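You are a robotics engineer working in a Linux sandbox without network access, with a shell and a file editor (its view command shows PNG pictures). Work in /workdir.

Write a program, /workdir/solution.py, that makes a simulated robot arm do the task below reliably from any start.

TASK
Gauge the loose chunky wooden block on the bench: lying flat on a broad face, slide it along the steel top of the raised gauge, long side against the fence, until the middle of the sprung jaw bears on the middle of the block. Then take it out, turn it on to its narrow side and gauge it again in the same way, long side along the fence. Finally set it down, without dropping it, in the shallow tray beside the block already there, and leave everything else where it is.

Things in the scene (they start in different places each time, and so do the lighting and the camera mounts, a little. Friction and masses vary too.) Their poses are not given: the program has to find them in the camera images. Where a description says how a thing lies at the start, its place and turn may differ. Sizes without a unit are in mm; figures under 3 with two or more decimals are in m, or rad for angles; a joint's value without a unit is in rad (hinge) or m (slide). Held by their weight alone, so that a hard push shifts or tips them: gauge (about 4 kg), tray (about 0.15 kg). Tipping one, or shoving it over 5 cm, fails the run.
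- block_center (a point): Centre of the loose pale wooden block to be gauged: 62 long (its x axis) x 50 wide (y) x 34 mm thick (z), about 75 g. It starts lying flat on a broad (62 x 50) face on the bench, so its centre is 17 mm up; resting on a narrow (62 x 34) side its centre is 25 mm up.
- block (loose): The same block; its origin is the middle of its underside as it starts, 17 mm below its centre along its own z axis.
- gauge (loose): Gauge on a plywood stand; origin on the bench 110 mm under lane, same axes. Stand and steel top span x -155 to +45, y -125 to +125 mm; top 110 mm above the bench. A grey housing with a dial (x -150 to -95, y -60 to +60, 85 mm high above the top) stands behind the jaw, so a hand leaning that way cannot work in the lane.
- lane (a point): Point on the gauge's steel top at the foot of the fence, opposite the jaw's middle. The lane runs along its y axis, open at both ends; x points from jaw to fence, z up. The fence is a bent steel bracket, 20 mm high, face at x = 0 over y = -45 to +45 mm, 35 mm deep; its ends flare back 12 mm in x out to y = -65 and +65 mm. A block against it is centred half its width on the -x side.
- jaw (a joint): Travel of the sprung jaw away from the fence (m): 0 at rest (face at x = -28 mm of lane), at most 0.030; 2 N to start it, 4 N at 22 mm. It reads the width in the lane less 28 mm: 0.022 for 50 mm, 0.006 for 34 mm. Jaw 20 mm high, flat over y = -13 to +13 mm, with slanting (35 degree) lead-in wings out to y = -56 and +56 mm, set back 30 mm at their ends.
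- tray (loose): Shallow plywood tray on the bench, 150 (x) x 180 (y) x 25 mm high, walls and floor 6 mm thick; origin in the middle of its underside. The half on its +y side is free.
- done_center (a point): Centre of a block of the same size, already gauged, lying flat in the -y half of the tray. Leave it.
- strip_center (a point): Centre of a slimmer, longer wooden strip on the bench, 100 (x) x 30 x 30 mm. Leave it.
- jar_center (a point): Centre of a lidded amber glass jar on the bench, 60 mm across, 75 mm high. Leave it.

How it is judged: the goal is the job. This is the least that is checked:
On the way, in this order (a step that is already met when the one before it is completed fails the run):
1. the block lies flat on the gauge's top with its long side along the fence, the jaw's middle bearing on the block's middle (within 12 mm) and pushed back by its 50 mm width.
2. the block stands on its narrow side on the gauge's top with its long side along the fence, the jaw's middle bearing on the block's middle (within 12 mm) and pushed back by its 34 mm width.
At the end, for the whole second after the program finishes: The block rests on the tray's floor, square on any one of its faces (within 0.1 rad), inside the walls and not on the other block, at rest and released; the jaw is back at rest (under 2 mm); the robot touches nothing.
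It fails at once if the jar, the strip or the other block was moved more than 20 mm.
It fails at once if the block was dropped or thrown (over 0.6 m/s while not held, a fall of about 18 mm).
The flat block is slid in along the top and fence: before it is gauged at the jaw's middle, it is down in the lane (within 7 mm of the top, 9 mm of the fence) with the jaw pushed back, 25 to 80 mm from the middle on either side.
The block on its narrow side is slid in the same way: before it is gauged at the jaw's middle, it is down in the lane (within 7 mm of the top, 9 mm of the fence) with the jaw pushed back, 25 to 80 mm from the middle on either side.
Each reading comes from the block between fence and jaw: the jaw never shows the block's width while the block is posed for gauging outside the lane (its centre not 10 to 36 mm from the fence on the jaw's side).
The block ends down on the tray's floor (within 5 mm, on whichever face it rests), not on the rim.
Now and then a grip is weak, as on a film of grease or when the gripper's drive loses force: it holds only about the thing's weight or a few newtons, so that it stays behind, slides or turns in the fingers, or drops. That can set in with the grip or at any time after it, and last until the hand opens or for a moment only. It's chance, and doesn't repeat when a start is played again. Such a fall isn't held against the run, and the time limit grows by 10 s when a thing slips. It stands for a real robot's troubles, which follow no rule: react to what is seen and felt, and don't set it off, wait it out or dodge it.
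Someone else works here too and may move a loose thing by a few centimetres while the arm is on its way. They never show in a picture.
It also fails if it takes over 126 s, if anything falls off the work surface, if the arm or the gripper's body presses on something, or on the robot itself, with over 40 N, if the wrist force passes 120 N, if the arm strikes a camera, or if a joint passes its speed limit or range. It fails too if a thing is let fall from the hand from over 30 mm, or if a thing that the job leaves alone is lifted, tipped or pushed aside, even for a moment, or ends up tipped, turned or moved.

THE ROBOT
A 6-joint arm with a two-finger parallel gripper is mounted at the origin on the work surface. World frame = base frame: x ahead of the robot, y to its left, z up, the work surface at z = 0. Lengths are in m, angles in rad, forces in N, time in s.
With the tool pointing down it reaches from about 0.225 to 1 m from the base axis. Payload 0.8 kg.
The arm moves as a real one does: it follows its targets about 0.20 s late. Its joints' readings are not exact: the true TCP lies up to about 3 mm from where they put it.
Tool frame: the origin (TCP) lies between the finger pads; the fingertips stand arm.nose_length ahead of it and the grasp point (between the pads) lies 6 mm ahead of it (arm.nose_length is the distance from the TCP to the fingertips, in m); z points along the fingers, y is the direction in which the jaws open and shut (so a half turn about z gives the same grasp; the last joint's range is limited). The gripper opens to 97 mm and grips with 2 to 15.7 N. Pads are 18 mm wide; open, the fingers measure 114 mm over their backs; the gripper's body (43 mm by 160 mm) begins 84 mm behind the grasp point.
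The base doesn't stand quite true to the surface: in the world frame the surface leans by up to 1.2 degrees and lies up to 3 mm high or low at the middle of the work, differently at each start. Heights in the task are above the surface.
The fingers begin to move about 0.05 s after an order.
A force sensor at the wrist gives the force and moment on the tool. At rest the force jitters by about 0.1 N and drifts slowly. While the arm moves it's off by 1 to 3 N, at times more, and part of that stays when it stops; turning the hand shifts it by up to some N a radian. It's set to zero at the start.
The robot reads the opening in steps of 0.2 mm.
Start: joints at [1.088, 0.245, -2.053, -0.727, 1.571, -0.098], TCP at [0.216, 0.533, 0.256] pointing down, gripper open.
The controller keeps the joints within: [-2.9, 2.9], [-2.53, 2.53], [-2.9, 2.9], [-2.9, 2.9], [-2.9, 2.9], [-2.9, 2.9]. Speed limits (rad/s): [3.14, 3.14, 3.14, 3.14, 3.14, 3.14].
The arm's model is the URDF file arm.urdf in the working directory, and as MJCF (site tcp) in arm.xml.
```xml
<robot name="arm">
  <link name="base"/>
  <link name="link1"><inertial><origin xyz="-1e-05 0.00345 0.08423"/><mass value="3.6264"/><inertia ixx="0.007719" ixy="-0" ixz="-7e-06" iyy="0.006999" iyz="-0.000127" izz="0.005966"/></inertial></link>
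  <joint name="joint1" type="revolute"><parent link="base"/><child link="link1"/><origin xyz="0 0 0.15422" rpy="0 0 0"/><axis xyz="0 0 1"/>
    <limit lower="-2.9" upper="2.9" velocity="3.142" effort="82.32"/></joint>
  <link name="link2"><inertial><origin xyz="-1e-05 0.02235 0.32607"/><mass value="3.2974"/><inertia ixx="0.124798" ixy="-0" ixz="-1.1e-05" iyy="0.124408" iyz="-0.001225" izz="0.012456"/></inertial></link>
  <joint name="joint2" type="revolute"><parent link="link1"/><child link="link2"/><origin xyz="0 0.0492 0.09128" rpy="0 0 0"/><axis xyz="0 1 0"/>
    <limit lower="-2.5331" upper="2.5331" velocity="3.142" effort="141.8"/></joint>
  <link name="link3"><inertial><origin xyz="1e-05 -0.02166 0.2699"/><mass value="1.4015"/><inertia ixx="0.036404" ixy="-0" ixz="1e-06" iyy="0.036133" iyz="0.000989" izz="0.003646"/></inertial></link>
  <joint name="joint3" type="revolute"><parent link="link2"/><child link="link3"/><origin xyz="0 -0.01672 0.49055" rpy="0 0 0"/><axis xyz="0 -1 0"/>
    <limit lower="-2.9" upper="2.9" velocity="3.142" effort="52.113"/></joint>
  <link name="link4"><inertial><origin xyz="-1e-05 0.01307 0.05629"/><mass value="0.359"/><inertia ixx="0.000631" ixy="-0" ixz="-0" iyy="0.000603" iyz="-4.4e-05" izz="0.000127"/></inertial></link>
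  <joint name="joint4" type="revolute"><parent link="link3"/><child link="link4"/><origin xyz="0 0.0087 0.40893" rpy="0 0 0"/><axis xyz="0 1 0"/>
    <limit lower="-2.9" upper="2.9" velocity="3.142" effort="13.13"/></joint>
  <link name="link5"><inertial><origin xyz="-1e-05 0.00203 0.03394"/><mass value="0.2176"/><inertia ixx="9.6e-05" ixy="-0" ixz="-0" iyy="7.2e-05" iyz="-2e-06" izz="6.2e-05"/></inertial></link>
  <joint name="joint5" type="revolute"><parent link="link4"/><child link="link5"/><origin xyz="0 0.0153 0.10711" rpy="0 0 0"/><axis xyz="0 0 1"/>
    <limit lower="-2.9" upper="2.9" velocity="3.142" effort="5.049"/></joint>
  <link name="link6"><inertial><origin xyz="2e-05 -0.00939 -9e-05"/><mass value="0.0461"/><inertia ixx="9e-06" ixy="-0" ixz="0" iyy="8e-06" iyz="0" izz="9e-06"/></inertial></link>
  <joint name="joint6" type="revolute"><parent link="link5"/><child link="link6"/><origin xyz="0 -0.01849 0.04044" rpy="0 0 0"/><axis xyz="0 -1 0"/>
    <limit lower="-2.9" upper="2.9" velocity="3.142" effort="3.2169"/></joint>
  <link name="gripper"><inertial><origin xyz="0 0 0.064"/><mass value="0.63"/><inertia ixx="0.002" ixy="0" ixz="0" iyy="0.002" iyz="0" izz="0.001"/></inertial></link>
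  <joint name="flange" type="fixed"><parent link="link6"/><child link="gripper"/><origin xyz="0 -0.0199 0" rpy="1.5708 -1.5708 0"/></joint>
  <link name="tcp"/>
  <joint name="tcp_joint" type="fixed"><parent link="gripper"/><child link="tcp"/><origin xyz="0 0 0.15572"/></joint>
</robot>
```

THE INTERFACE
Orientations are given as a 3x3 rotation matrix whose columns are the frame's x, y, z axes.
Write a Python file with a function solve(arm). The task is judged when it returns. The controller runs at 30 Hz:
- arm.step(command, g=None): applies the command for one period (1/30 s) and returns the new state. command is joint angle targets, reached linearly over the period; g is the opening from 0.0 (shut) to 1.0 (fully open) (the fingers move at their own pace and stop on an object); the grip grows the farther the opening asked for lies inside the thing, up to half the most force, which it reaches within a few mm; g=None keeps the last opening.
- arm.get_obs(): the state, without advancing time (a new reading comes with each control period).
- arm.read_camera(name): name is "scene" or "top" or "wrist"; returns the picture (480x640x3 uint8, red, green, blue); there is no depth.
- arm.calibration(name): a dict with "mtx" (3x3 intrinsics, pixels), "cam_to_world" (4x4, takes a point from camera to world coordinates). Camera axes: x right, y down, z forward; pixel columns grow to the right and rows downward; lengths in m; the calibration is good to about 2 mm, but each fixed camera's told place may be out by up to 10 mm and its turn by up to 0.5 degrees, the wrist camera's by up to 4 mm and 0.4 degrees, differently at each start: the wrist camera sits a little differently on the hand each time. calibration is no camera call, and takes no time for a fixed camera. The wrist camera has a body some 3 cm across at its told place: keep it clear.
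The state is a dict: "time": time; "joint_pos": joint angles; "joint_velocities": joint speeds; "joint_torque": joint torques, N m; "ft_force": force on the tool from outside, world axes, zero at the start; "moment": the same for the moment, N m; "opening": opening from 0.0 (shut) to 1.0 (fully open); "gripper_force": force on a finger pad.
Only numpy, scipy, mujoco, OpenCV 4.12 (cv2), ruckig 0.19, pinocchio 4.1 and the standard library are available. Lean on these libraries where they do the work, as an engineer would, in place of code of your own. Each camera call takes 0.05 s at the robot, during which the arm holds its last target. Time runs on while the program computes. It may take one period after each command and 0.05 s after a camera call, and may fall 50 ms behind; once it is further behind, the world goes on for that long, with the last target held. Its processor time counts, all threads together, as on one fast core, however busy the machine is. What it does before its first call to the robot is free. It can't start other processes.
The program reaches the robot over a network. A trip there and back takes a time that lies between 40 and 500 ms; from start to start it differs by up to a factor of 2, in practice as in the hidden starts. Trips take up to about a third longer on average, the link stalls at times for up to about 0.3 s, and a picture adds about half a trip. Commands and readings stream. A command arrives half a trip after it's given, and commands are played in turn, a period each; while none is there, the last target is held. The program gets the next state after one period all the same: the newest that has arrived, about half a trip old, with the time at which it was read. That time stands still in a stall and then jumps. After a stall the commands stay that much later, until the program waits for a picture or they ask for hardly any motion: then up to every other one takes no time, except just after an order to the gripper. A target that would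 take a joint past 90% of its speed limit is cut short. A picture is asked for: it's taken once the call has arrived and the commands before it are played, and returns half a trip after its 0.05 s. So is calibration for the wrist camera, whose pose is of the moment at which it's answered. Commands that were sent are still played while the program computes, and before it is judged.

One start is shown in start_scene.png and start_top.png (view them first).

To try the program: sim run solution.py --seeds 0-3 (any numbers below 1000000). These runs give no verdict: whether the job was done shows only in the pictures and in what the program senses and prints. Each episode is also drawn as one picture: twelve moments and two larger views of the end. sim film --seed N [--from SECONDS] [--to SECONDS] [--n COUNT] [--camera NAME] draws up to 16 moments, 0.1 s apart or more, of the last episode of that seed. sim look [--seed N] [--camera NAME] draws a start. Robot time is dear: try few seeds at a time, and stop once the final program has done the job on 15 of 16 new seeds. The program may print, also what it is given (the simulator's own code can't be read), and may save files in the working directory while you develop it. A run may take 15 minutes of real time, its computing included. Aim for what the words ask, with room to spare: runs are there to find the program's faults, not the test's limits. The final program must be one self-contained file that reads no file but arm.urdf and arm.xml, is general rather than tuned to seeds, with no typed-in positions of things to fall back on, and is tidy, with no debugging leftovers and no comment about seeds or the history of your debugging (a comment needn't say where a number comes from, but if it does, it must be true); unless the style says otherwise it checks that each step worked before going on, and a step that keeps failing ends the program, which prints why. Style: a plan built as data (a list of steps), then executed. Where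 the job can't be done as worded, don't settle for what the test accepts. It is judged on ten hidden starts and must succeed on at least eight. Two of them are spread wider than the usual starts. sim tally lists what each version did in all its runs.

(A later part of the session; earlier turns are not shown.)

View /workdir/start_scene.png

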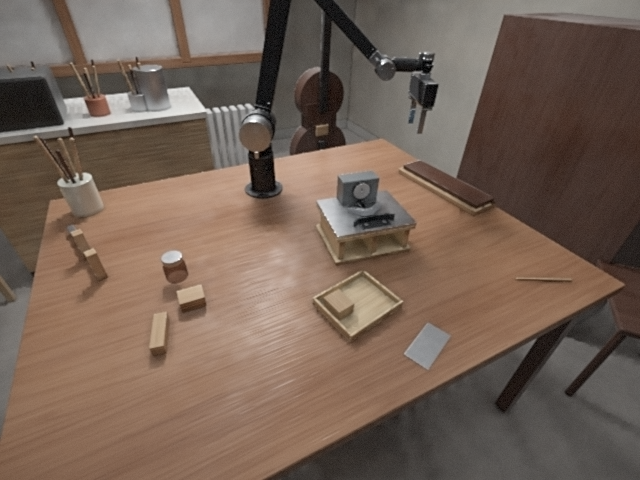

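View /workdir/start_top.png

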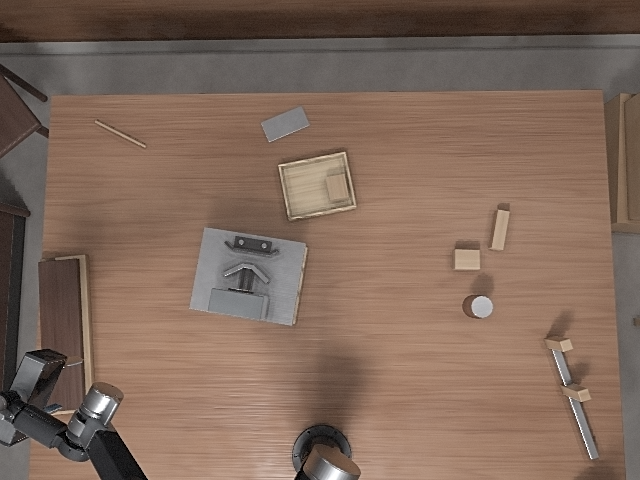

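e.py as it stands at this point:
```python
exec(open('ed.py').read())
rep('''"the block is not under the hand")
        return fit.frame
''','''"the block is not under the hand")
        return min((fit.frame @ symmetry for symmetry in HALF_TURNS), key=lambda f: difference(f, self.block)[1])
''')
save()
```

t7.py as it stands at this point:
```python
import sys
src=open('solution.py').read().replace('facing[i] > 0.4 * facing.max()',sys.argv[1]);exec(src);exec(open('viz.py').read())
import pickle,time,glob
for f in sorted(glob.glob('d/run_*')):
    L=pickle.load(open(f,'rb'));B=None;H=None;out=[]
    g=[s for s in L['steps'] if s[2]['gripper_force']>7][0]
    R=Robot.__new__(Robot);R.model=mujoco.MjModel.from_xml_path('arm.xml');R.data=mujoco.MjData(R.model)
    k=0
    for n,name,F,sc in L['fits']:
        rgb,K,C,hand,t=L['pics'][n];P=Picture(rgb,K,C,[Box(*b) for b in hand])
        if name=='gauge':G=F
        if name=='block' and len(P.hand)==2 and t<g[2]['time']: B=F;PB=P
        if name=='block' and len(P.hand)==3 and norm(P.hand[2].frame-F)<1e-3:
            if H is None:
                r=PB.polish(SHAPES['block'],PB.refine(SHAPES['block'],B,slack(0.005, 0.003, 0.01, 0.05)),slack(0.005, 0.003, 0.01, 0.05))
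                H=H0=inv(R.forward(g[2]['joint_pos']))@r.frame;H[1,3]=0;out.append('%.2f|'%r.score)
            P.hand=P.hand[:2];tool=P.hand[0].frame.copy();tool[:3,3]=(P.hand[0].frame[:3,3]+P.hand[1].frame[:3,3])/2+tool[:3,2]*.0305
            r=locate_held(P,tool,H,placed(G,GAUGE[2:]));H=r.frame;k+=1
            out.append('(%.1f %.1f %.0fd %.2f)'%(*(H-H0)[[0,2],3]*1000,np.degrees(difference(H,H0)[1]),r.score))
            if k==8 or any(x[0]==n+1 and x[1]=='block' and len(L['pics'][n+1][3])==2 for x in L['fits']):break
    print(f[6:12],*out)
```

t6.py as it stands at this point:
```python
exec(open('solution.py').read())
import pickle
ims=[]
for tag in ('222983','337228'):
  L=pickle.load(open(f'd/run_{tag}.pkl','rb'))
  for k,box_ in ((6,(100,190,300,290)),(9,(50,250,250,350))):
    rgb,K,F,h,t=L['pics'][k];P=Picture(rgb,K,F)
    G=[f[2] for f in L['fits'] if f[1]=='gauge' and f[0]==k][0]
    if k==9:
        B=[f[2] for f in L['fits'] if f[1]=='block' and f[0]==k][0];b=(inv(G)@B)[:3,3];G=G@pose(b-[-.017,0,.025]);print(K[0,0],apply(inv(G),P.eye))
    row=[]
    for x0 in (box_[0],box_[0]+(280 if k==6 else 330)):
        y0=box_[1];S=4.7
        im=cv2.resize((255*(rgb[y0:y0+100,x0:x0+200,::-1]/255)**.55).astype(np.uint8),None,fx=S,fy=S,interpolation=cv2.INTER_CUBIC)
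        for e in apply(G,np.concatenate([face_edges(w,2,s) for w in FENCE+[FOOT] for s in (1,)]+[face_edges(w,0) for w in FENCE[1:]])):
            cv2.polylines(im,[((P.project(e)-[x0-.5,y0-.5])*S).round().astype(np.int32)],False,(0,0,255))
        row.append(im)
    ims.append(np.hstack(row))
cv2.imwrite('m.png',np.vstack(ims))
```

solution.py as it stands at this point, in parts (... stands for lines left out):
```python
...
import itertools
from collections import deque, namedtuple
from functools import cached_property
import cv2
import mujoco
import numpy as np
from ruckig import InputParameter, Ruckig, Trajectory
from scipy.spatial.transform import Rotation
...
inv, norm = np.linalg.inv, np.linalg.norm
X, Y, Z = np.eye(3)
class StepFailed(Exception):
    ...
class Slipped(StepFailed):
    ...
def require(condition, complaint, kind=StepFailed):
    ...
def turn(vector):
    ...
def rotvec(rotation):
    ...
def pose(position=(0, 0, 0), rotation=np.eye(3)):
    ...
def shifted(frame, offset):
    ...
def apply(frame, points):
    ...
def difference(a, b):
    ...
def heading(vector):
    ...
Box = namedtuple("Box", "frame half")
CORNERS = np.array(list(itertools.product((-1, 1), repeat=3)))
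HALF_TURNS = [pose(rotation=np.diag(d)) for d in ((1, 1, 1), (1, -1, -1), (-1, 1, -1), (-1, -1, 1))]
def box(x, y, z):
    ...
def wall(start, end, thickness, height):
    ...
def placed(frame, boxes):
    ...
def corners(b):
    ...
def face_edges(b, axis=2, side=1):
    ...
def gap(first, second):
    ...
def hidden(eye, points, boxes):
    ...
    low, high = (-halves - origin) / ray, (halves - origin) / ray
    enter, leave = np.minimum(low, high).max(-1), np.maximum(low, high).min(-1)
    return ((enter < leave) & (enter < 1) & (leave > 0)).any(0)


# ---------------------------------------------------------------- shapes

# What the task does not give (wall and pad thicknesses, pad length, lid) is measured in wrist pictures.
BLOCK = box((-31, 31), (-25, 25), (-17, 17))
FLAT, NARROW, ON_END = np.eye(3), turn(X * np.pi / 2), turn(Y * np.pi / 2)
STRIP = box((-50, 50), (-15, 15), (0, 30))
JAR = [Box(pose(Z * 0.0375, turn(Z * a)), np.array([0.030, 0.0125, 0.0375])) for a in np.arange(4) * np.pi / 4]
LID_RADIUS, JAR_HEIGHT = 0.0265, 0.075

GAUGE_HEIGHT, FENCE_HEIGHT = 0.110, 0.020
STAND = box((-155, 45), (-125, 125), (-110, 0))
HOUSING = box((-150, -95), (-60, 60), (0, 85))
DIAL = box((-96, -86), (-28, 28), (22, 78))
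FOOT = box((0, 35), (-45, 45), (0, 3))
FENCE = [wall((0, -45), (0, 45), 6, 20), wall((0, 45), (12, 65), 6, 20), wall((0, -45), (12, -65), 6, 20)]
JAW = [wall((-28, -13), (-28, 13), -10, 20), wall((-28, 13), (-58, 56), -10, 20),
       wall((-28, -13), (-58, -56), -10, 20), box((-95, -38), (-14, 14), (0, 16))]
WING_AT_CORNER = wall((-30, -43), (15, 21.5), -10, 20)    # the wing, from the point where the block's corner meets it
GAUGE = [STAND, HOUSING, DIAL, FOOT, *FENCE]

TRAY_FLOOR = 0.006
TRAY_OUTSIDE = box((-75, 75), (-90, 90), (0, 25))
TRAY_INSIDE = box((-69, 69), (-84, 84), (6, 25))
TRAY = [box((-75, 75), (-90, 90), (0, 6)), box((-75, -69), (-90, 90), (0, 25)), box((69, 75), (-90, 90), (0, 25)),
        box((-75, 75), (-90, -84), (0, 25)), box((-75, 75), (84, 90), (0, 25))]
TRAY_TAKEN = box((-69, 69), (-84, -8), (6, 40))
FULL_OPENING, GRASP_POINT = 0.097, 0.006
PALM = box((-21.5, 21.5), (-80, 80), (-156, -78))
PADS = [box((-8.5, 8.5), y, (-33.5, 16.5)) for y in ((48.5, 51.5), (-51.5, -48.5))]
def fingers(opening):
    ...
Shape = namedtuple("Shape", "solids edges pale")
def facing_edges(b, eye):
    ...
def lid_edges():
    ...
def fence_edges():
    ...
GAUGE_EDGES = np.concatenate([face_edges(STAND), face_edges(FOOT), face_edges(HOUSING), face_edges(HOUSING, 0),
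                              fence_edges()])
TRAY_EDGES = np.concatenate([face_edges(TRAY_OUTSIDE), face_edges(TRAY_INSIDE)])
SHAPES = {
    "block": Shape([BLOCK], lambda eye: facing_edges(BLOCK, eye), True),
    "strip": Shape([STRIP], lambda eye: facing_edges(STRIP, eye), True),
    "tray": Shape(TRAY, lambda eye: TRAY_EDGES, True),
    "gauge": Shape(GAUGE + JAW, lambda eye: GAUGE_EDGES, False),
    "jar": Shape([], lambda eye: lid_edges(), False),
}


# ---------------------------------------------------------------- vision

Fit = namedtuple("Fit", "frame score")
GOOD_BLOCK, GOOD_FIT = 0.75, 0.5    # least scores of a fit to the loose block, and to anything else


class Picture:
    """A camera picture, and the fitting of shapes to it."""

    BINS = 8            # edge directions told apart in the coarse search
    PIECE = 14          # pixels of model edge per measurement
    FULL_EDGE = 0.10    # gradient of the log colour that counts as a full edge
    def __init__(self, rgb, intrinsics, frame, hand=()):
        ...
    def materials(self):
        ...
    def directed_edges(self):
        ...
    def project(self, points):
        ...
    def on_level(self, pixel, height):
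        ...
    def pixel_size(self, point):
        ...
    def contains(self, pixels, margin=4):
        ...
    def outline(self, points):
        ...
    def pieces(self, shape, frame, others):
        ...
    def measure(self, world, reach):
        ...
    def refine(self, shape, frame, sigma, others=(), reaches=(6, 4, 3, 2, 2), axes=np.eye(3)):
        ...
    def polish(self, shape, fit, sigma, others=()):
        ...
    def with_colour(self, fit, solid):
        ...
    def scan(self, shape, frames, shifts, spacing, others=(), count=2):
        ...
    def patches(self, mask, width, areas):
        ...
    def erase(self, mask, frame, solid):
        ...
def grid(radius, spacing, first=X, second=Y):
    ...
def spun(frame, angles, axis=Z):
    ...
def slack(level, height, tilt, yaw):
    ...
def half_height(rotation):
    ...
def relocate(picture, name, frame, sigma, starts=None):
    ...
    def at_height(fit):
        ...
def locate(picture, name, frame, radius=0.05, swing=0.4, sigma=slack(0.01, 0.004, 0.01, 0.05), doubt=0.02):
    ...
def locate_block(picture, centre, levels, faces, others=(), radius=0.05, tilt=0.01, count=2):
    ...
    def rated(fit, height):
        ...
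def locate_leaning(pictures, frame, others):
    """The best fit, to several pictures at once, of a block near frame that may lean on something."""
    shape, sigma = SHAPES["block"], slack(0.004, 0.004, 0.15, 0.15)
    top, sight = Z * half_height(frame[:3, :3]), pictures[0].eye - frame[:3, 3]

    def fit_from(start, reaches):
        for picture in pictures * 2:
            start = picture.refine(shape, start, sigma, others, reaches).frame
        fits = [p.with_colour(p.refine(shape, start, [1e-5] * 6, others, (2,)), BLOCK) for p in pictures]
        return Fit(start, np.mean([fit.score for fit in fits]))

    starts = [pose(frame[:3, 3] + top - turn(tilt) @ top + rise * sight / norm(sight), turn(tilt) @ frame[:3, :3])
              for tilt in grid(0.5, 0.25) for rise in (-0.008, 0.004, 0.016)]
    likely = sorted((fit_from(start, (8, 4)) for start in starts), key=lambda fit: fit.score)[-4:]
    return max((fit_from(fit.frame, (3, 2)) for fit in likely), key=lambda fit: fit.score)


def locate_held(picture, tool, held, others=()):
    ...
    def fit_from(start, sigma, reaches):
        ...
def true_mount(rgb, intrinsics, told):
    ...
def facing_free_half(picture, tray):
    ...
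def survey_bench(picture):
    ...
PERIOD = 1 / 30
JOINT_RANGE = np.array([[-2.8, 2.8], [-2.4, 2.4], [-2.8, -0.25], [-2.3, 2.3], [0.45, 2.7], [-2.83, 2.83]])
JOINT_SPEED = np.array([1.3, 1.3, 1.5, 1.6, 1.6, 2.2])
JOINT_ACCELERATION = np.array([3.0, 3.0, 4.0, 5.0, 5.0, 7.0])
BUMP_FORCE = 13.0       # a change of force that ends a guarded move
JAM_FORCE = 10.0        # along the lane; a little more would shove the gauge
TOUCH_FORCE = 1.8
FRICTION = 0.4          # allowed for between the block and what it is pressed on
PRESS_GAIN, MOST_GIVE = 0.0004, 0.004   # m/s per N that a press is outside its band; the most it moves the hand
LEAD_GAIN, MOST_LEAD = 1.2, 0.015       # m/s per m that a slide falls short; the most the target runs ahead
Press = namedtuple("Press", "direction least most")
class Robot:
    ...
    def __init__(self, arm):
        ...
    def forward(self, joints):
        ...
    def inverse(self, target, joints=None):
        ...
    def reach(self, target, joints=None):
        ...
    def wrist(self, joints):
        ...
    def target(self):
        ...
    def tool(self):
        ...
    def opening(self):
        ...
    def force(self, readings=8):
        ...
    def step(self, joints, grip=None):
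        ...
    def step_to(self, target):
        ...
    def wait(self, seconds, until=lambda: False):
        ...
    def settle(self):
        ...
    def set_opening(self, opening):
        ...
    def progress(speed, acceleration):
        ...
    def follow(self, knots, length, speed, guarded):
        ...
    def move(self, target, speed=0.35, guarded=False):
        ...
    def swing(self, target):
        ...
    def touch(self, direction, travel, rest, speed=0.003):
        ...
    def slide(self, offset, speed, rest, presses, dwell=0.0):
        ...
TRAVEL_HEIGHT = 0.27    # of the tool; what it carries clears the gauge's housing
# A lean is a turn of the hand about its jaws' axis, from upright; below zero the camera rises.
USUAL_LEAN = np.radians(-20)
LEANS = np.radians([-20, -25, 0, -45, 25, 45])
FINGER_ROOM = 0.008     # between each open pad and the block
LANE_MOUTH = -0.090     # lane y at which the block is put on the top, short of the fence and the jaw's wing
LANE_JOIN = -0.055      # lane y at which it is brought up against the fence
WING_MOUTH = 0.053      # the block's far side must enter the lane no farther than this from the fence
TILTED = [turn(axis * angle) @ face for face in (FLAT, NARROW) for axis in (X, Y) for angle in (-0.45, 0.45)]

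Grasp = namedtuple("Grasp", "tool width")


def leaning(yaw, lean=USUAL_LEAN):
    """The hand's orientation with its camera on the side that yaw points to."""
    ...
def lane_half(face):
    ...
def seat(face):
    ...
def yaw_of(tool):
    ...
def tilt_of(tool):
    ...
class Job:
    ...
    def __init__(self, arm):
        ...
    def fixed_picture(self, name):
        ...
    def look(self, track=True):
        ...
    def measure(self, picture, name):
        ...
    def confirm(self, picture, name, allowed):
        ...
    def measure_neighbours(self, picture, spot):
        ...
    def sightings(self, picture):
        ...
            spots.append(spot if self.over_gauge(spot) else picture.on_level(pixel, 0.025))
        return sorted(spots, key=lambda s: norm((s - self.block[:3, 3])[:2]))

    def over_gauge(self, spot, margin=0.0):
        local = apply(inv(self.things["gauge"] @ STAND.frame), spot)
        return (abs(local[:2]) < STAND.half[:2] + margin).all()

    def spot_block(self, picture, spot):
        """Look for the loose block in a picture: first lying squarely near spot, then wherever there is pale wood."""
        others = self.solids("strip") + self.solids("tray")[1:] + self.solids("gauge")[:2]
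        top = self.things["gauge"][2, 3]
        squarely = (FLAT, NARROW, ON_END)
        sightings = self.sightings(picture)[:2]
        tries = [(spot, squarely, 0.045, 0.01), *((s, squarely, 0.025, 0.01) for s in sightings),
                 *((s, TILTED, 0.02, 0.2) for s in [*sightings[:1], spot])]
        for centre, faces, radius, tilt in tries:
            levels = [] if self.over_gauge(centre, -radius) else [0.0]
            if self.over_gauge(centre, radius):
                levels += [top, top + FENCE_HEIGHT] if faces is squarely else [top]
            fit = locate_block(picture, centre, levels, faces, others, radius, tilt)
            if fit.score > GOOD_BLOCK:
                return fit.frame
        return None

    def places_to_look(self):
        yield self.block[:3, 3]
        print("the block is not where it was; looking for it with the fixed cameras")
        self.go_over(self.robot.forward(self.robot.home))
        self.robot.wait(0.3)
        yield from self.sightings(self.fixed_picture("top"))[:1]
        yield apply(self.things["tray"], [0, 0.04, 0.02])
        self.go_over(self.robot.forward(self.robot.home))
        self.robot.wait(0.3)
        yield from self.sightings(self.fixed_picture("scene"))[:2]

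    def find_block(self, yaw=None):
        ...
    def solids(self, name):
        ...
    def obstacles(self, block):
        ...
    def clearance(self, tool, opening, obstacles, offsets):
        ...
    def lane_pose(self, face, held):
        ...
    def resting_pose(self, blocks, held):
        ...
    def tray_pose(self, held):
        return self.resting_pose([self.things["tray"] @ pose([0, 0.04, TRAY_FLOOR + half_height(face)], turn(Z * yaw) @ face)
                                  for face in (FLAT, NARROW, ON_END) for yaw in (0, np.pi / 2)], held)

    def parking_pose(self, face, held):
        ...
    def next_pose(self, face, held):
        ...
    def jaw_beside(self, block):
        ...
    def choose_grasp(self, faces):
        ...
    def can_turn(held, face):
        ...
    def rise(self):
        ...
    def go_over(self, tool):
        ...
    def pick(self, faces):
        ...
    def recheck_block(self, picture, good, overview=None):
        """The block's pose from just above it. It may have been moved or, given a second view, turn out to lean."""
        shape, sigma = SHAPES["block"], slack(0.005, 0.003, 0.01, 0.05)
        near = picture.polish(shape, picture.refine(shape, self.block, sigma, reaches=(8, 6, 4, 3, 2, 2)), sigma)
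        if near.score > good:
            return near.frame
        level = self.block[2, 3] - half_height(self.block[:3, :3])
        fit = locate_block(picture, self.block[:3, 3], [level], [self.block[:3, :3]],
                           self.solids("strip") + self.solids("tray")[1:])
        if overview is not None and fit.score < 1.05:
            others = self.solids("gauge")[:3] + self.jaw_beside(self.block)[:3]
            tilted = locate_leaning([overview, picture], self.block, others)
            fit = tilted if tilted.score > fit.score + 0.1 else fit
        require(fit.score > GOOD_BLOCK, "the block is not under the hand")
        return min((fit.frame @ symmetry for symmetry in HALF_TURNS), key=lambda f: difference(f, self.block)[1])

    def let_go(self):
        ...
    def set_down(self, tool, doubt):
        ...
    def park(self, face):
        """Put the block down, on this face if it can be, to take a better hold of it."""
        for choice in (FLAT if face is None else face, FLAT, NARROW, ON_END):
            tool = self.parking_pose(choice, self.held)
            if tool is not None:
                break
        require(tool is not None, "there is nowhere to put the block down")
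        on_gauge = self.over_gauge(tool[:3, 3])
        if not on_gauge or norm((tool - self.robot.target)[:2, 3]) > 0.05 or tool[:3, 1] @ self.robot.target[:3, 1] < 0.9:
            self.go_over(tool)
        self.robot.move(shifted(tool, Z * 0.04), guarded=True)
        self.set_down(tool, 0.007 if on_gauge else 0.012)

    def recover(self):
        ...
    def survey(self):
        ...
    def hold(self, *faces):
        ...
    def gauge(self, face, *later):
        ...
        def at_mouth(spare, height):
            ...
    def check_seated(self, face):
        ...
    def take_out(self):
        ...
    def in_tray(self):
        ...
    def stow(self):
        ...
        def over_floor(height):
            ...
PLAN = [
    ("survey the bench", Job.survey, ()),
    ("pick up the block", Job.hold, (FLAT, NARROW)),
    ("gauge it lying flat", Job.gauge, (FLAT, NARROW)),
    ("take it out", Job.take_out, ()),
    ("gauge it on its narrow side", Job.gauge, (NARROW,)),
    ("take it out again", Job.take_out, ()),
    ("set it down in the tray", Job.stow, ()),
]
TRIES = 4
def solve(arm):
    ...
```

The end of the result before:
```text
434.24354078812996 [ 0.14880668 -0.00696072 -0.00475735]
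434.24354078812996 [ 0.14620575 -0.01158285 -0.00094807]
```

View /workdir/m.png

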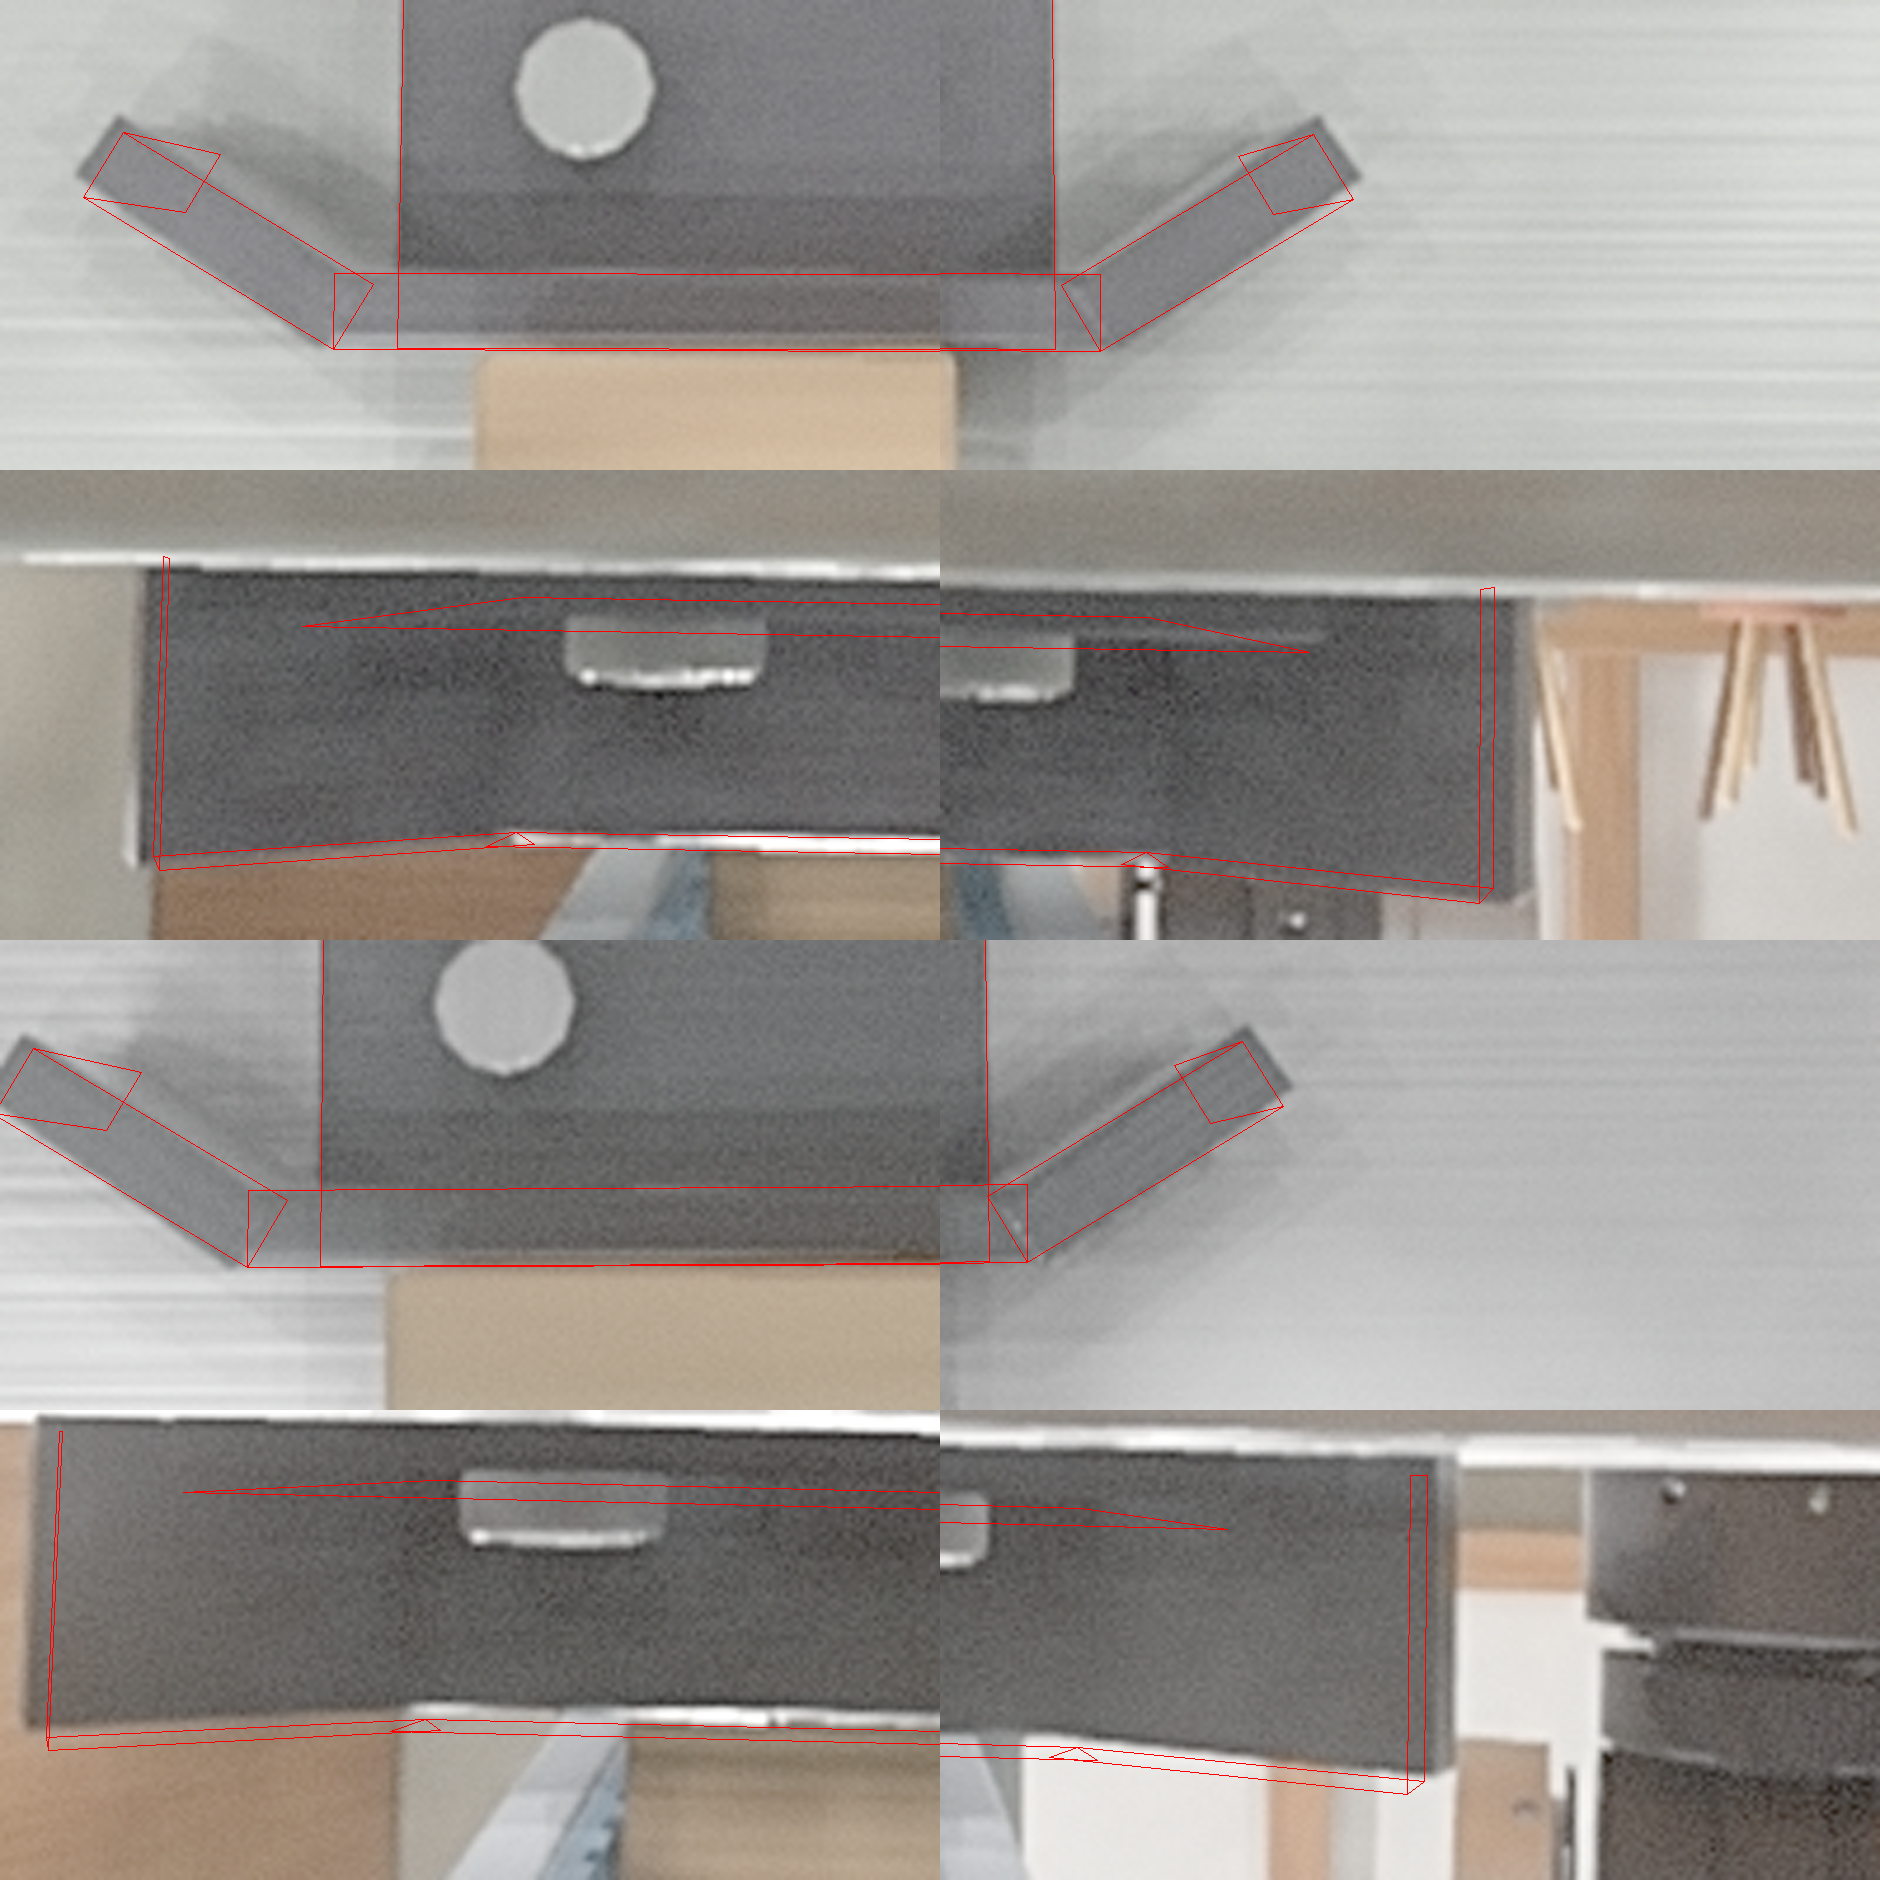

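```bash
cd /workdir && cat > e.py <<'EOF'
exec(open('ed.py').read())
rep("wall((0, 45), (12, 65), 6, 20), wall((0, -45), (12, -65), 6, 20)]","wall((0, 45.5), (13.2, 66), 6, 20), wall((0, -45.5), (13.2, -66), 6, 20)]")
rep("(wall and pad thicknesses, pad length, lid) is measured","(wall thicknesses, the fence's tips, pads, lid) is measured")
rep('''GOOD_BLOCK, GOOD_FIT = 0.75, 0.5    # least scores of a fit to the loose block, and to anything else
''','''GOOD_BLOCK, GOOD_FIT = 0.75, 0.5    # least scores of a fit to the loose block, and to anything else
SURE_BLOCK = 1.05                   # a score for the loose block that needs no second opinion
''')
rep("fit.score < 1.05:","fit.score < SURE_BLOCK:")
rep("TILTED = [turn(axis * angle) @ face for face in (FLAT, NARROW) for axis in (X, Y) for angle in (-0.45, 0.45)]",
"""SQUARELY = (FLAT, NARROW, ON_END)
TILTED = [turn(axis * angle) @ face for face in SQUARELY for axis in (X, Y) for angle in (-0.55, 0.55)]""")
cut("    def spot_block(","    def places_to_look",'''    def spot_block(self, picture, spot):
        """Look for the loose block in a picture: first lying squarely near spot, then wherever there is pale wood."""
        others = self.solids("strip") + self.solids("tray")[1:] + self.solids("gauge")[:2]
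        top = self.things["gauge"][2, 3]
        sightings = self.sightings(picture)[:2]
        tries = [(spot, SQUARELY, 0.045, 0.01), *((s, SQUARELY, 0.025, 0.01) for s in sightings),
                 *((s, TILTED, 0.02, 0.2) for s in [*sightings[:1], spot])]
        best = Fit(None, GOOD_BLOCK)
        for centre, faces, radius, tilt in tries:
            levels = [] if self.over_gauge(centre, -radius) else [0.0]
            if self.over_gauge(centre, radius):
                levels += [top, top + FENCE_HEIGHT] if faces is SQUARELY else [top]
            for level in levels:
                fit = locate_block(picture, centre, [level], faces, others, radius, tilt)
                supported = level == 0 or self.over_gauge(fit.frame[:3, 3], 0.005)
                if supported and fit.score > best.score + (0.1 if faces is TILTED and best.frame is not None else 0):
                    best = fit
            if best.score > SURE_BLOCK:
                break
        return best.frame

''')
rep("for face in (FLAT, NARROW, ON_END) for yaw","for face in SQUARELY for yaw")
rep("face, FLAT, NARROW, ON_END):","face, *SQUARELY):")
save()
EOF
python e.py; cat > t7.py <<'EOF'
exec(open('solution.py').read())
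import pickle,sys,time,glob,os
np.set_printoptions(precision=1,suppress=True,linewidth=200)
def show(f): return np.r_[f[:3,3]*1000,np.degrees(Rotation.from_matrix(f[:3,:3]).as_euler('xyz'))]
for fn in sorted(glob.glob('d/run_*.pkl'),key=os.path.getmtime)[-16:]:
    L=pickle.load(open(fn,'rb'));G=None
    for k,(a,b,c,h,t) in enumerate(L['pics']):
        g=[f[2] for f in L['fits'] if f[1]=='gauge' and f[0]==k];B=[f[2] for f in L['fits'] if f[1]=='block' and f[0]==k]
        if g and B and c[2,3]>.35 and len(h)>2: G=g[0]
        if G is None or not g or not B or len(h)<3 or abs((inv(G)@B[0])[1,3])>.02 or (inv(G)@B[0])[2,3]>.04: continue
        P=Picture(a,b,c,[Box(*x) for x in h]);r=relocate(P,'gauge',G,slack(.002,.002,.004,.004))
        face=FLAT if P.looks_down else NARROW
        print(fn[6:12],k,'flat  ' if P.looks_down else 'narrow',(inv(r.frame)@B[0]-seat(face))[:3,3]*1000,'%.2f'%r.score,'dead',(inv(G)@B[0]-seat(face))[:3,3]*1000)
L=pickle.load(open('d/run_222983.pkl','rb'))
j=Job.__new__(Job);j.things={n:[f[2] for f in L['fits'] if f[1]==n and f[0]<=10][-1] for n in ('tray','strip','jar')};j.things['gauge']=[f[2] for f in L['fits'] if f[1]=='gauge' and f[0]==4][0]
P=[Picture(a,b,c,[Box(*x) for x in h]) for a,b,c,h,t in L['pics']];ims=[]
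for k,spot in ((11,[.62,-.07,.25]),(12,[.59,-.06,.02]),(14,[.677,.016,.02]),(16,[.632,-.017,.15])):
    j.block=pose(spot);t=time.process_time();f=j.spot_block(P[k],np.array(spot));print(k,None if f is None else show(f),time.process_time()-t,np.array(j.sightings(P[k]))*1000)
    im=L['pics'][k][0][...,::-1].copy()
    if f is not None:
        for e in apply(f,P[k].pieces(SHAPES['block'],f,[])): cv2.polylines(im,[P[k].project(e).round().astype(np.int32)],False,(0,255,0))
    ims.append(np.vstack([im,cv2.cvtColor((P[k].materials[0]*255).astype(np.uint8),8)]))
cv2.imwrite('m.png',cv2.resize(np.hstack(ims),None,fx=.75,fy=.75))
EOF
python t7.py
```

View /workdir/m.png

```text
388309 7 flat   [ 0.  -0.4  1.1] 0.87 dead [-1.7 -1.   0.9]
388309 10 narrow [ 9.5 -2.8 -1.2] 0.76 dead [-0.6 -0.2 -2.4]
975785 6 flat   [ 0.1 -1.2  0.1] 0.88 dead [-0.8 -1.8 -0.1]
975785 9 narrow [-0.2  0.2  0.9] 0.78 dead [-4.1 -0.5 -0.3]
775069 6 flat   [ 0.1 -0.7  0.5] 0.84 dead [-0.6 -2.5 -0.1]
775069 11 narrow [-0.6  1.2  3.4] 0.69 dead [-4.2  0.2  1.6]
750441 8 flat   [ 0.7 -1.1  0.1] 0.81 dead [ 1.1 -2.  -1.8]
750441 11 narrow [-2.3  0.5  2.3] 0.69 dead [-0.8 -0.9 -0.1]
861268 6 flat   [-0.  -1.3 -0.5] 0.85 dead [-1.2 -1.8  0.1]
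861268 9 narrow [-0.2 -0.1  2.9] 0.74 dead [-5.3 -0.1  1.9]
795076 6 flat   [ 0.1 -0.9 -0.1] 0.87 dead [-0.8 -1.6  0.9]
795076 9 narrow [-2.   0.8  1.4] 0.81 dead [-5.5 -0.1 -0. ]
831155 7 flat   [ 0.5 -1.6 -0.1] 0.86 dead [-1.2 -2.4  0.2]
831155 10 narrow [-1.5  0.1  1. ] 0.78 dead [-4.8 -0.7 -1.1]
795972 6 flat   [-0.1 -0.9 -0.5] 0.86 dead [-0.1 -1.4  0.8]
795972 9 narrow [-2.4  0.9  1.5] 0.74 dead [-4.6  0.1  1.5]
832299 7 flat   [ 0.5 -1.2  0.3] 0.81 dead [ 0.  -1.4 -1.4]
832299 10 narrow [ 0.9 -1.2  2.4] 0.58 dead [-0.4 -1.2 -1. ]
049838 8 flat   [ 0.3 -7.5 -1.2] 0.86 dead [-0.1 -7.1 -0.8]
049838 13 flat   [ 0.6 -7.7 -1.2] 0.90 dead [-0.  -7.8  0.7]
049838 18 flat   [ 0.2 -7.9 -1.1] 0.87 dead [-0.7 -7.3  0.8]
844804 6 flat   [-0.2  1.6 -0.3] 0.84 dead [-1.2  0.3  0.3]
844804 12 flat   [ 7.8 -3.4  7.2] 0.82 dead [ 7.3 -4.2  7.1]
052559 13 flat   [ 0.3 -0.6 -0.7] 0.87 dead [ 0.3 -0.4  0.8]
052559 16 narrow [-2.4 -0.2  0.9] 0.71 dead [-3.9 -0.4  0.2]
222983 6 flat   [ 0.2 -0.4 -0.6] 0.87 dead [-1.  -0.5 -0.3]
222983 9 narrow [-0.8  0.7  0.2] 0.76 dead [-3.9  0.5 -0.8]
741276 6 flat   [-0.7 -0.1 -0.3] 0.85 dead [-1.6 -0.8 -0.6]
741276 9 narrow [-0.6 -0.1  1.8] 0.64 dead [-3.4 -0.6 -0.8]
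337228 6 flat   [-0.1 -0.8 -0.7] 0.85 dead [-0.  -1.4 -0.4]
337228 9 narrow [-0.5  0.3  1.1] 0.71 dead [-2.5 -0.4  0.4]
11 [681.   26.5   7.9  -0.1   0.   33.4] 1.7342565389999995 [[681.8  32.7  25. ]]
12 [ 677.3   16.5   19.2   87.6   90.  -146.1] 1.7882099609999997 [[ 684.2   30.2   25. ]
 [ 384.8 -164.1   25. ]]
14 [681.   35.4  18.6 133.   90.  165.4] 3.0708668600000006 [[678.4  31.1  25. ]]
16 [ 679.7   21.9   24.8   61.    90.  -175.3] 1.8709500070000011 [[ 681.4   32.2   25. ]
 [ 426.2 -118.4   25. ]]
```

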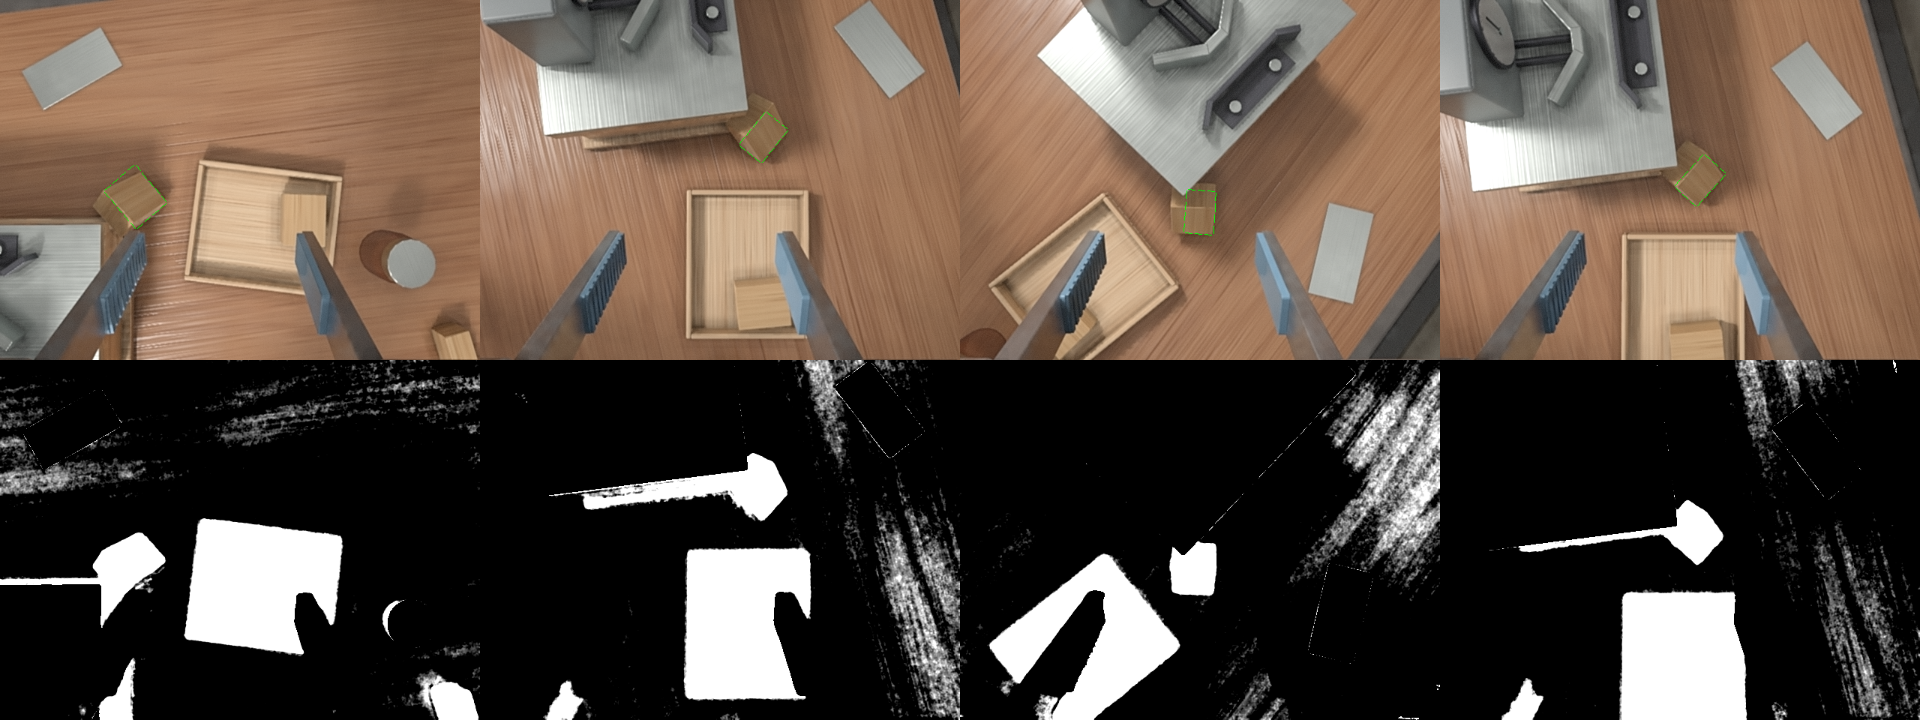

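```bash
cd /workdir && cat > t5.py <<'EOF'
src=open('solution.py').read().replace("for tilt in grid(0.5, 0.25) for rise in (-0.008, 0.004, 0.016)]","for tilt in grid(0.9, 0.3) if norm(tilt) < 1 for rise in (-0.008, 0.004, 0.016)]")
exec(src)
import pickle,sys,time
np.set_printoptions(precision=1,suppress=True,linewidth=200)
def show(f): return np.r_[f[:3,3]*1000,np.degrees(Rotation.from_matrix(f[:3,:3]).as_euler('xyz'))]
ims=[]
for tag,gk,pairs in (('222983',4,((12,13),(16,17))),('672031',4,((4,5),(7,8),(9,10)))):
  L=pickle.load(open(f'd/run_{tag}.pkl','rb'))
  P=[Picture(a,b,c,[Box(*x) for x in h]) for a,b,c,h,t in L['pics']]
  G=[f[2] for f in L['fits'] if f[1]=='gauge' and f[0]==gk][0]
  others=placed(G,GAUGE[:3]+JAW[:3])
  for a,b in pairs:
    B=[f[2] for f in L['fits'] if f[1]=='block' and f[0]==a][-1]
    t=time.process_time();r=locate_leaning([P[a],P[b]],B,others);print(a,b,show(r.frame),r.score,time.process_time()-t,gap([Box(r.frame,BLOCK.half)],others),corners(Box(r.frame,BLOCK.half))[:,2].min())
    for k in (a,b):
        im=L['pics'][k][0][...,::-1].copy()
        for e in apply(r.frame,P[k].pieces(SHAPES['block'],r.frame,others)): cv2.polylines(im,[P[k].project(e).round().astype(np.int32)],False,(0,255,0))
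        ims.append(im[100:420,130:510])
cv2.imwrite('m.png',np.vstack([np.hstack(ims[0::2]),np.hstack(ims[1::2])]))
EOF
python t5.py
```

View /workdir/m.png

```text
12 13 [666.2  35.4  30.   17.7  55.1 137.3] 0.6503735717660346 1.472453781 -0.022123262444318892 -0.009067581898423382
16 17 [676.9  27.2  32.  -16.2  77.4 109. ] 0.7791446903200077 1.353820565 -0.00086893777072658 -0.0033746488374655145
4 5 [422.7 398.9 136.1 101.2  -9.   94.4] 1.0013726953665827 1.7236193010000003 -0.005213681206482919 0.10372452107271429
7 8 [423.4 399.6 135.7 101.6 -11.3  94.9] 1.024195618526797 1.5543444210000006 -0.004866487810097513 0.1022312712687333
9 10 [423.3 399.6 135.7  99.  -11.5  94.4] 0.9479506780404654 1.783014197 -0.0038317000330111498 0.10274464655107282
```

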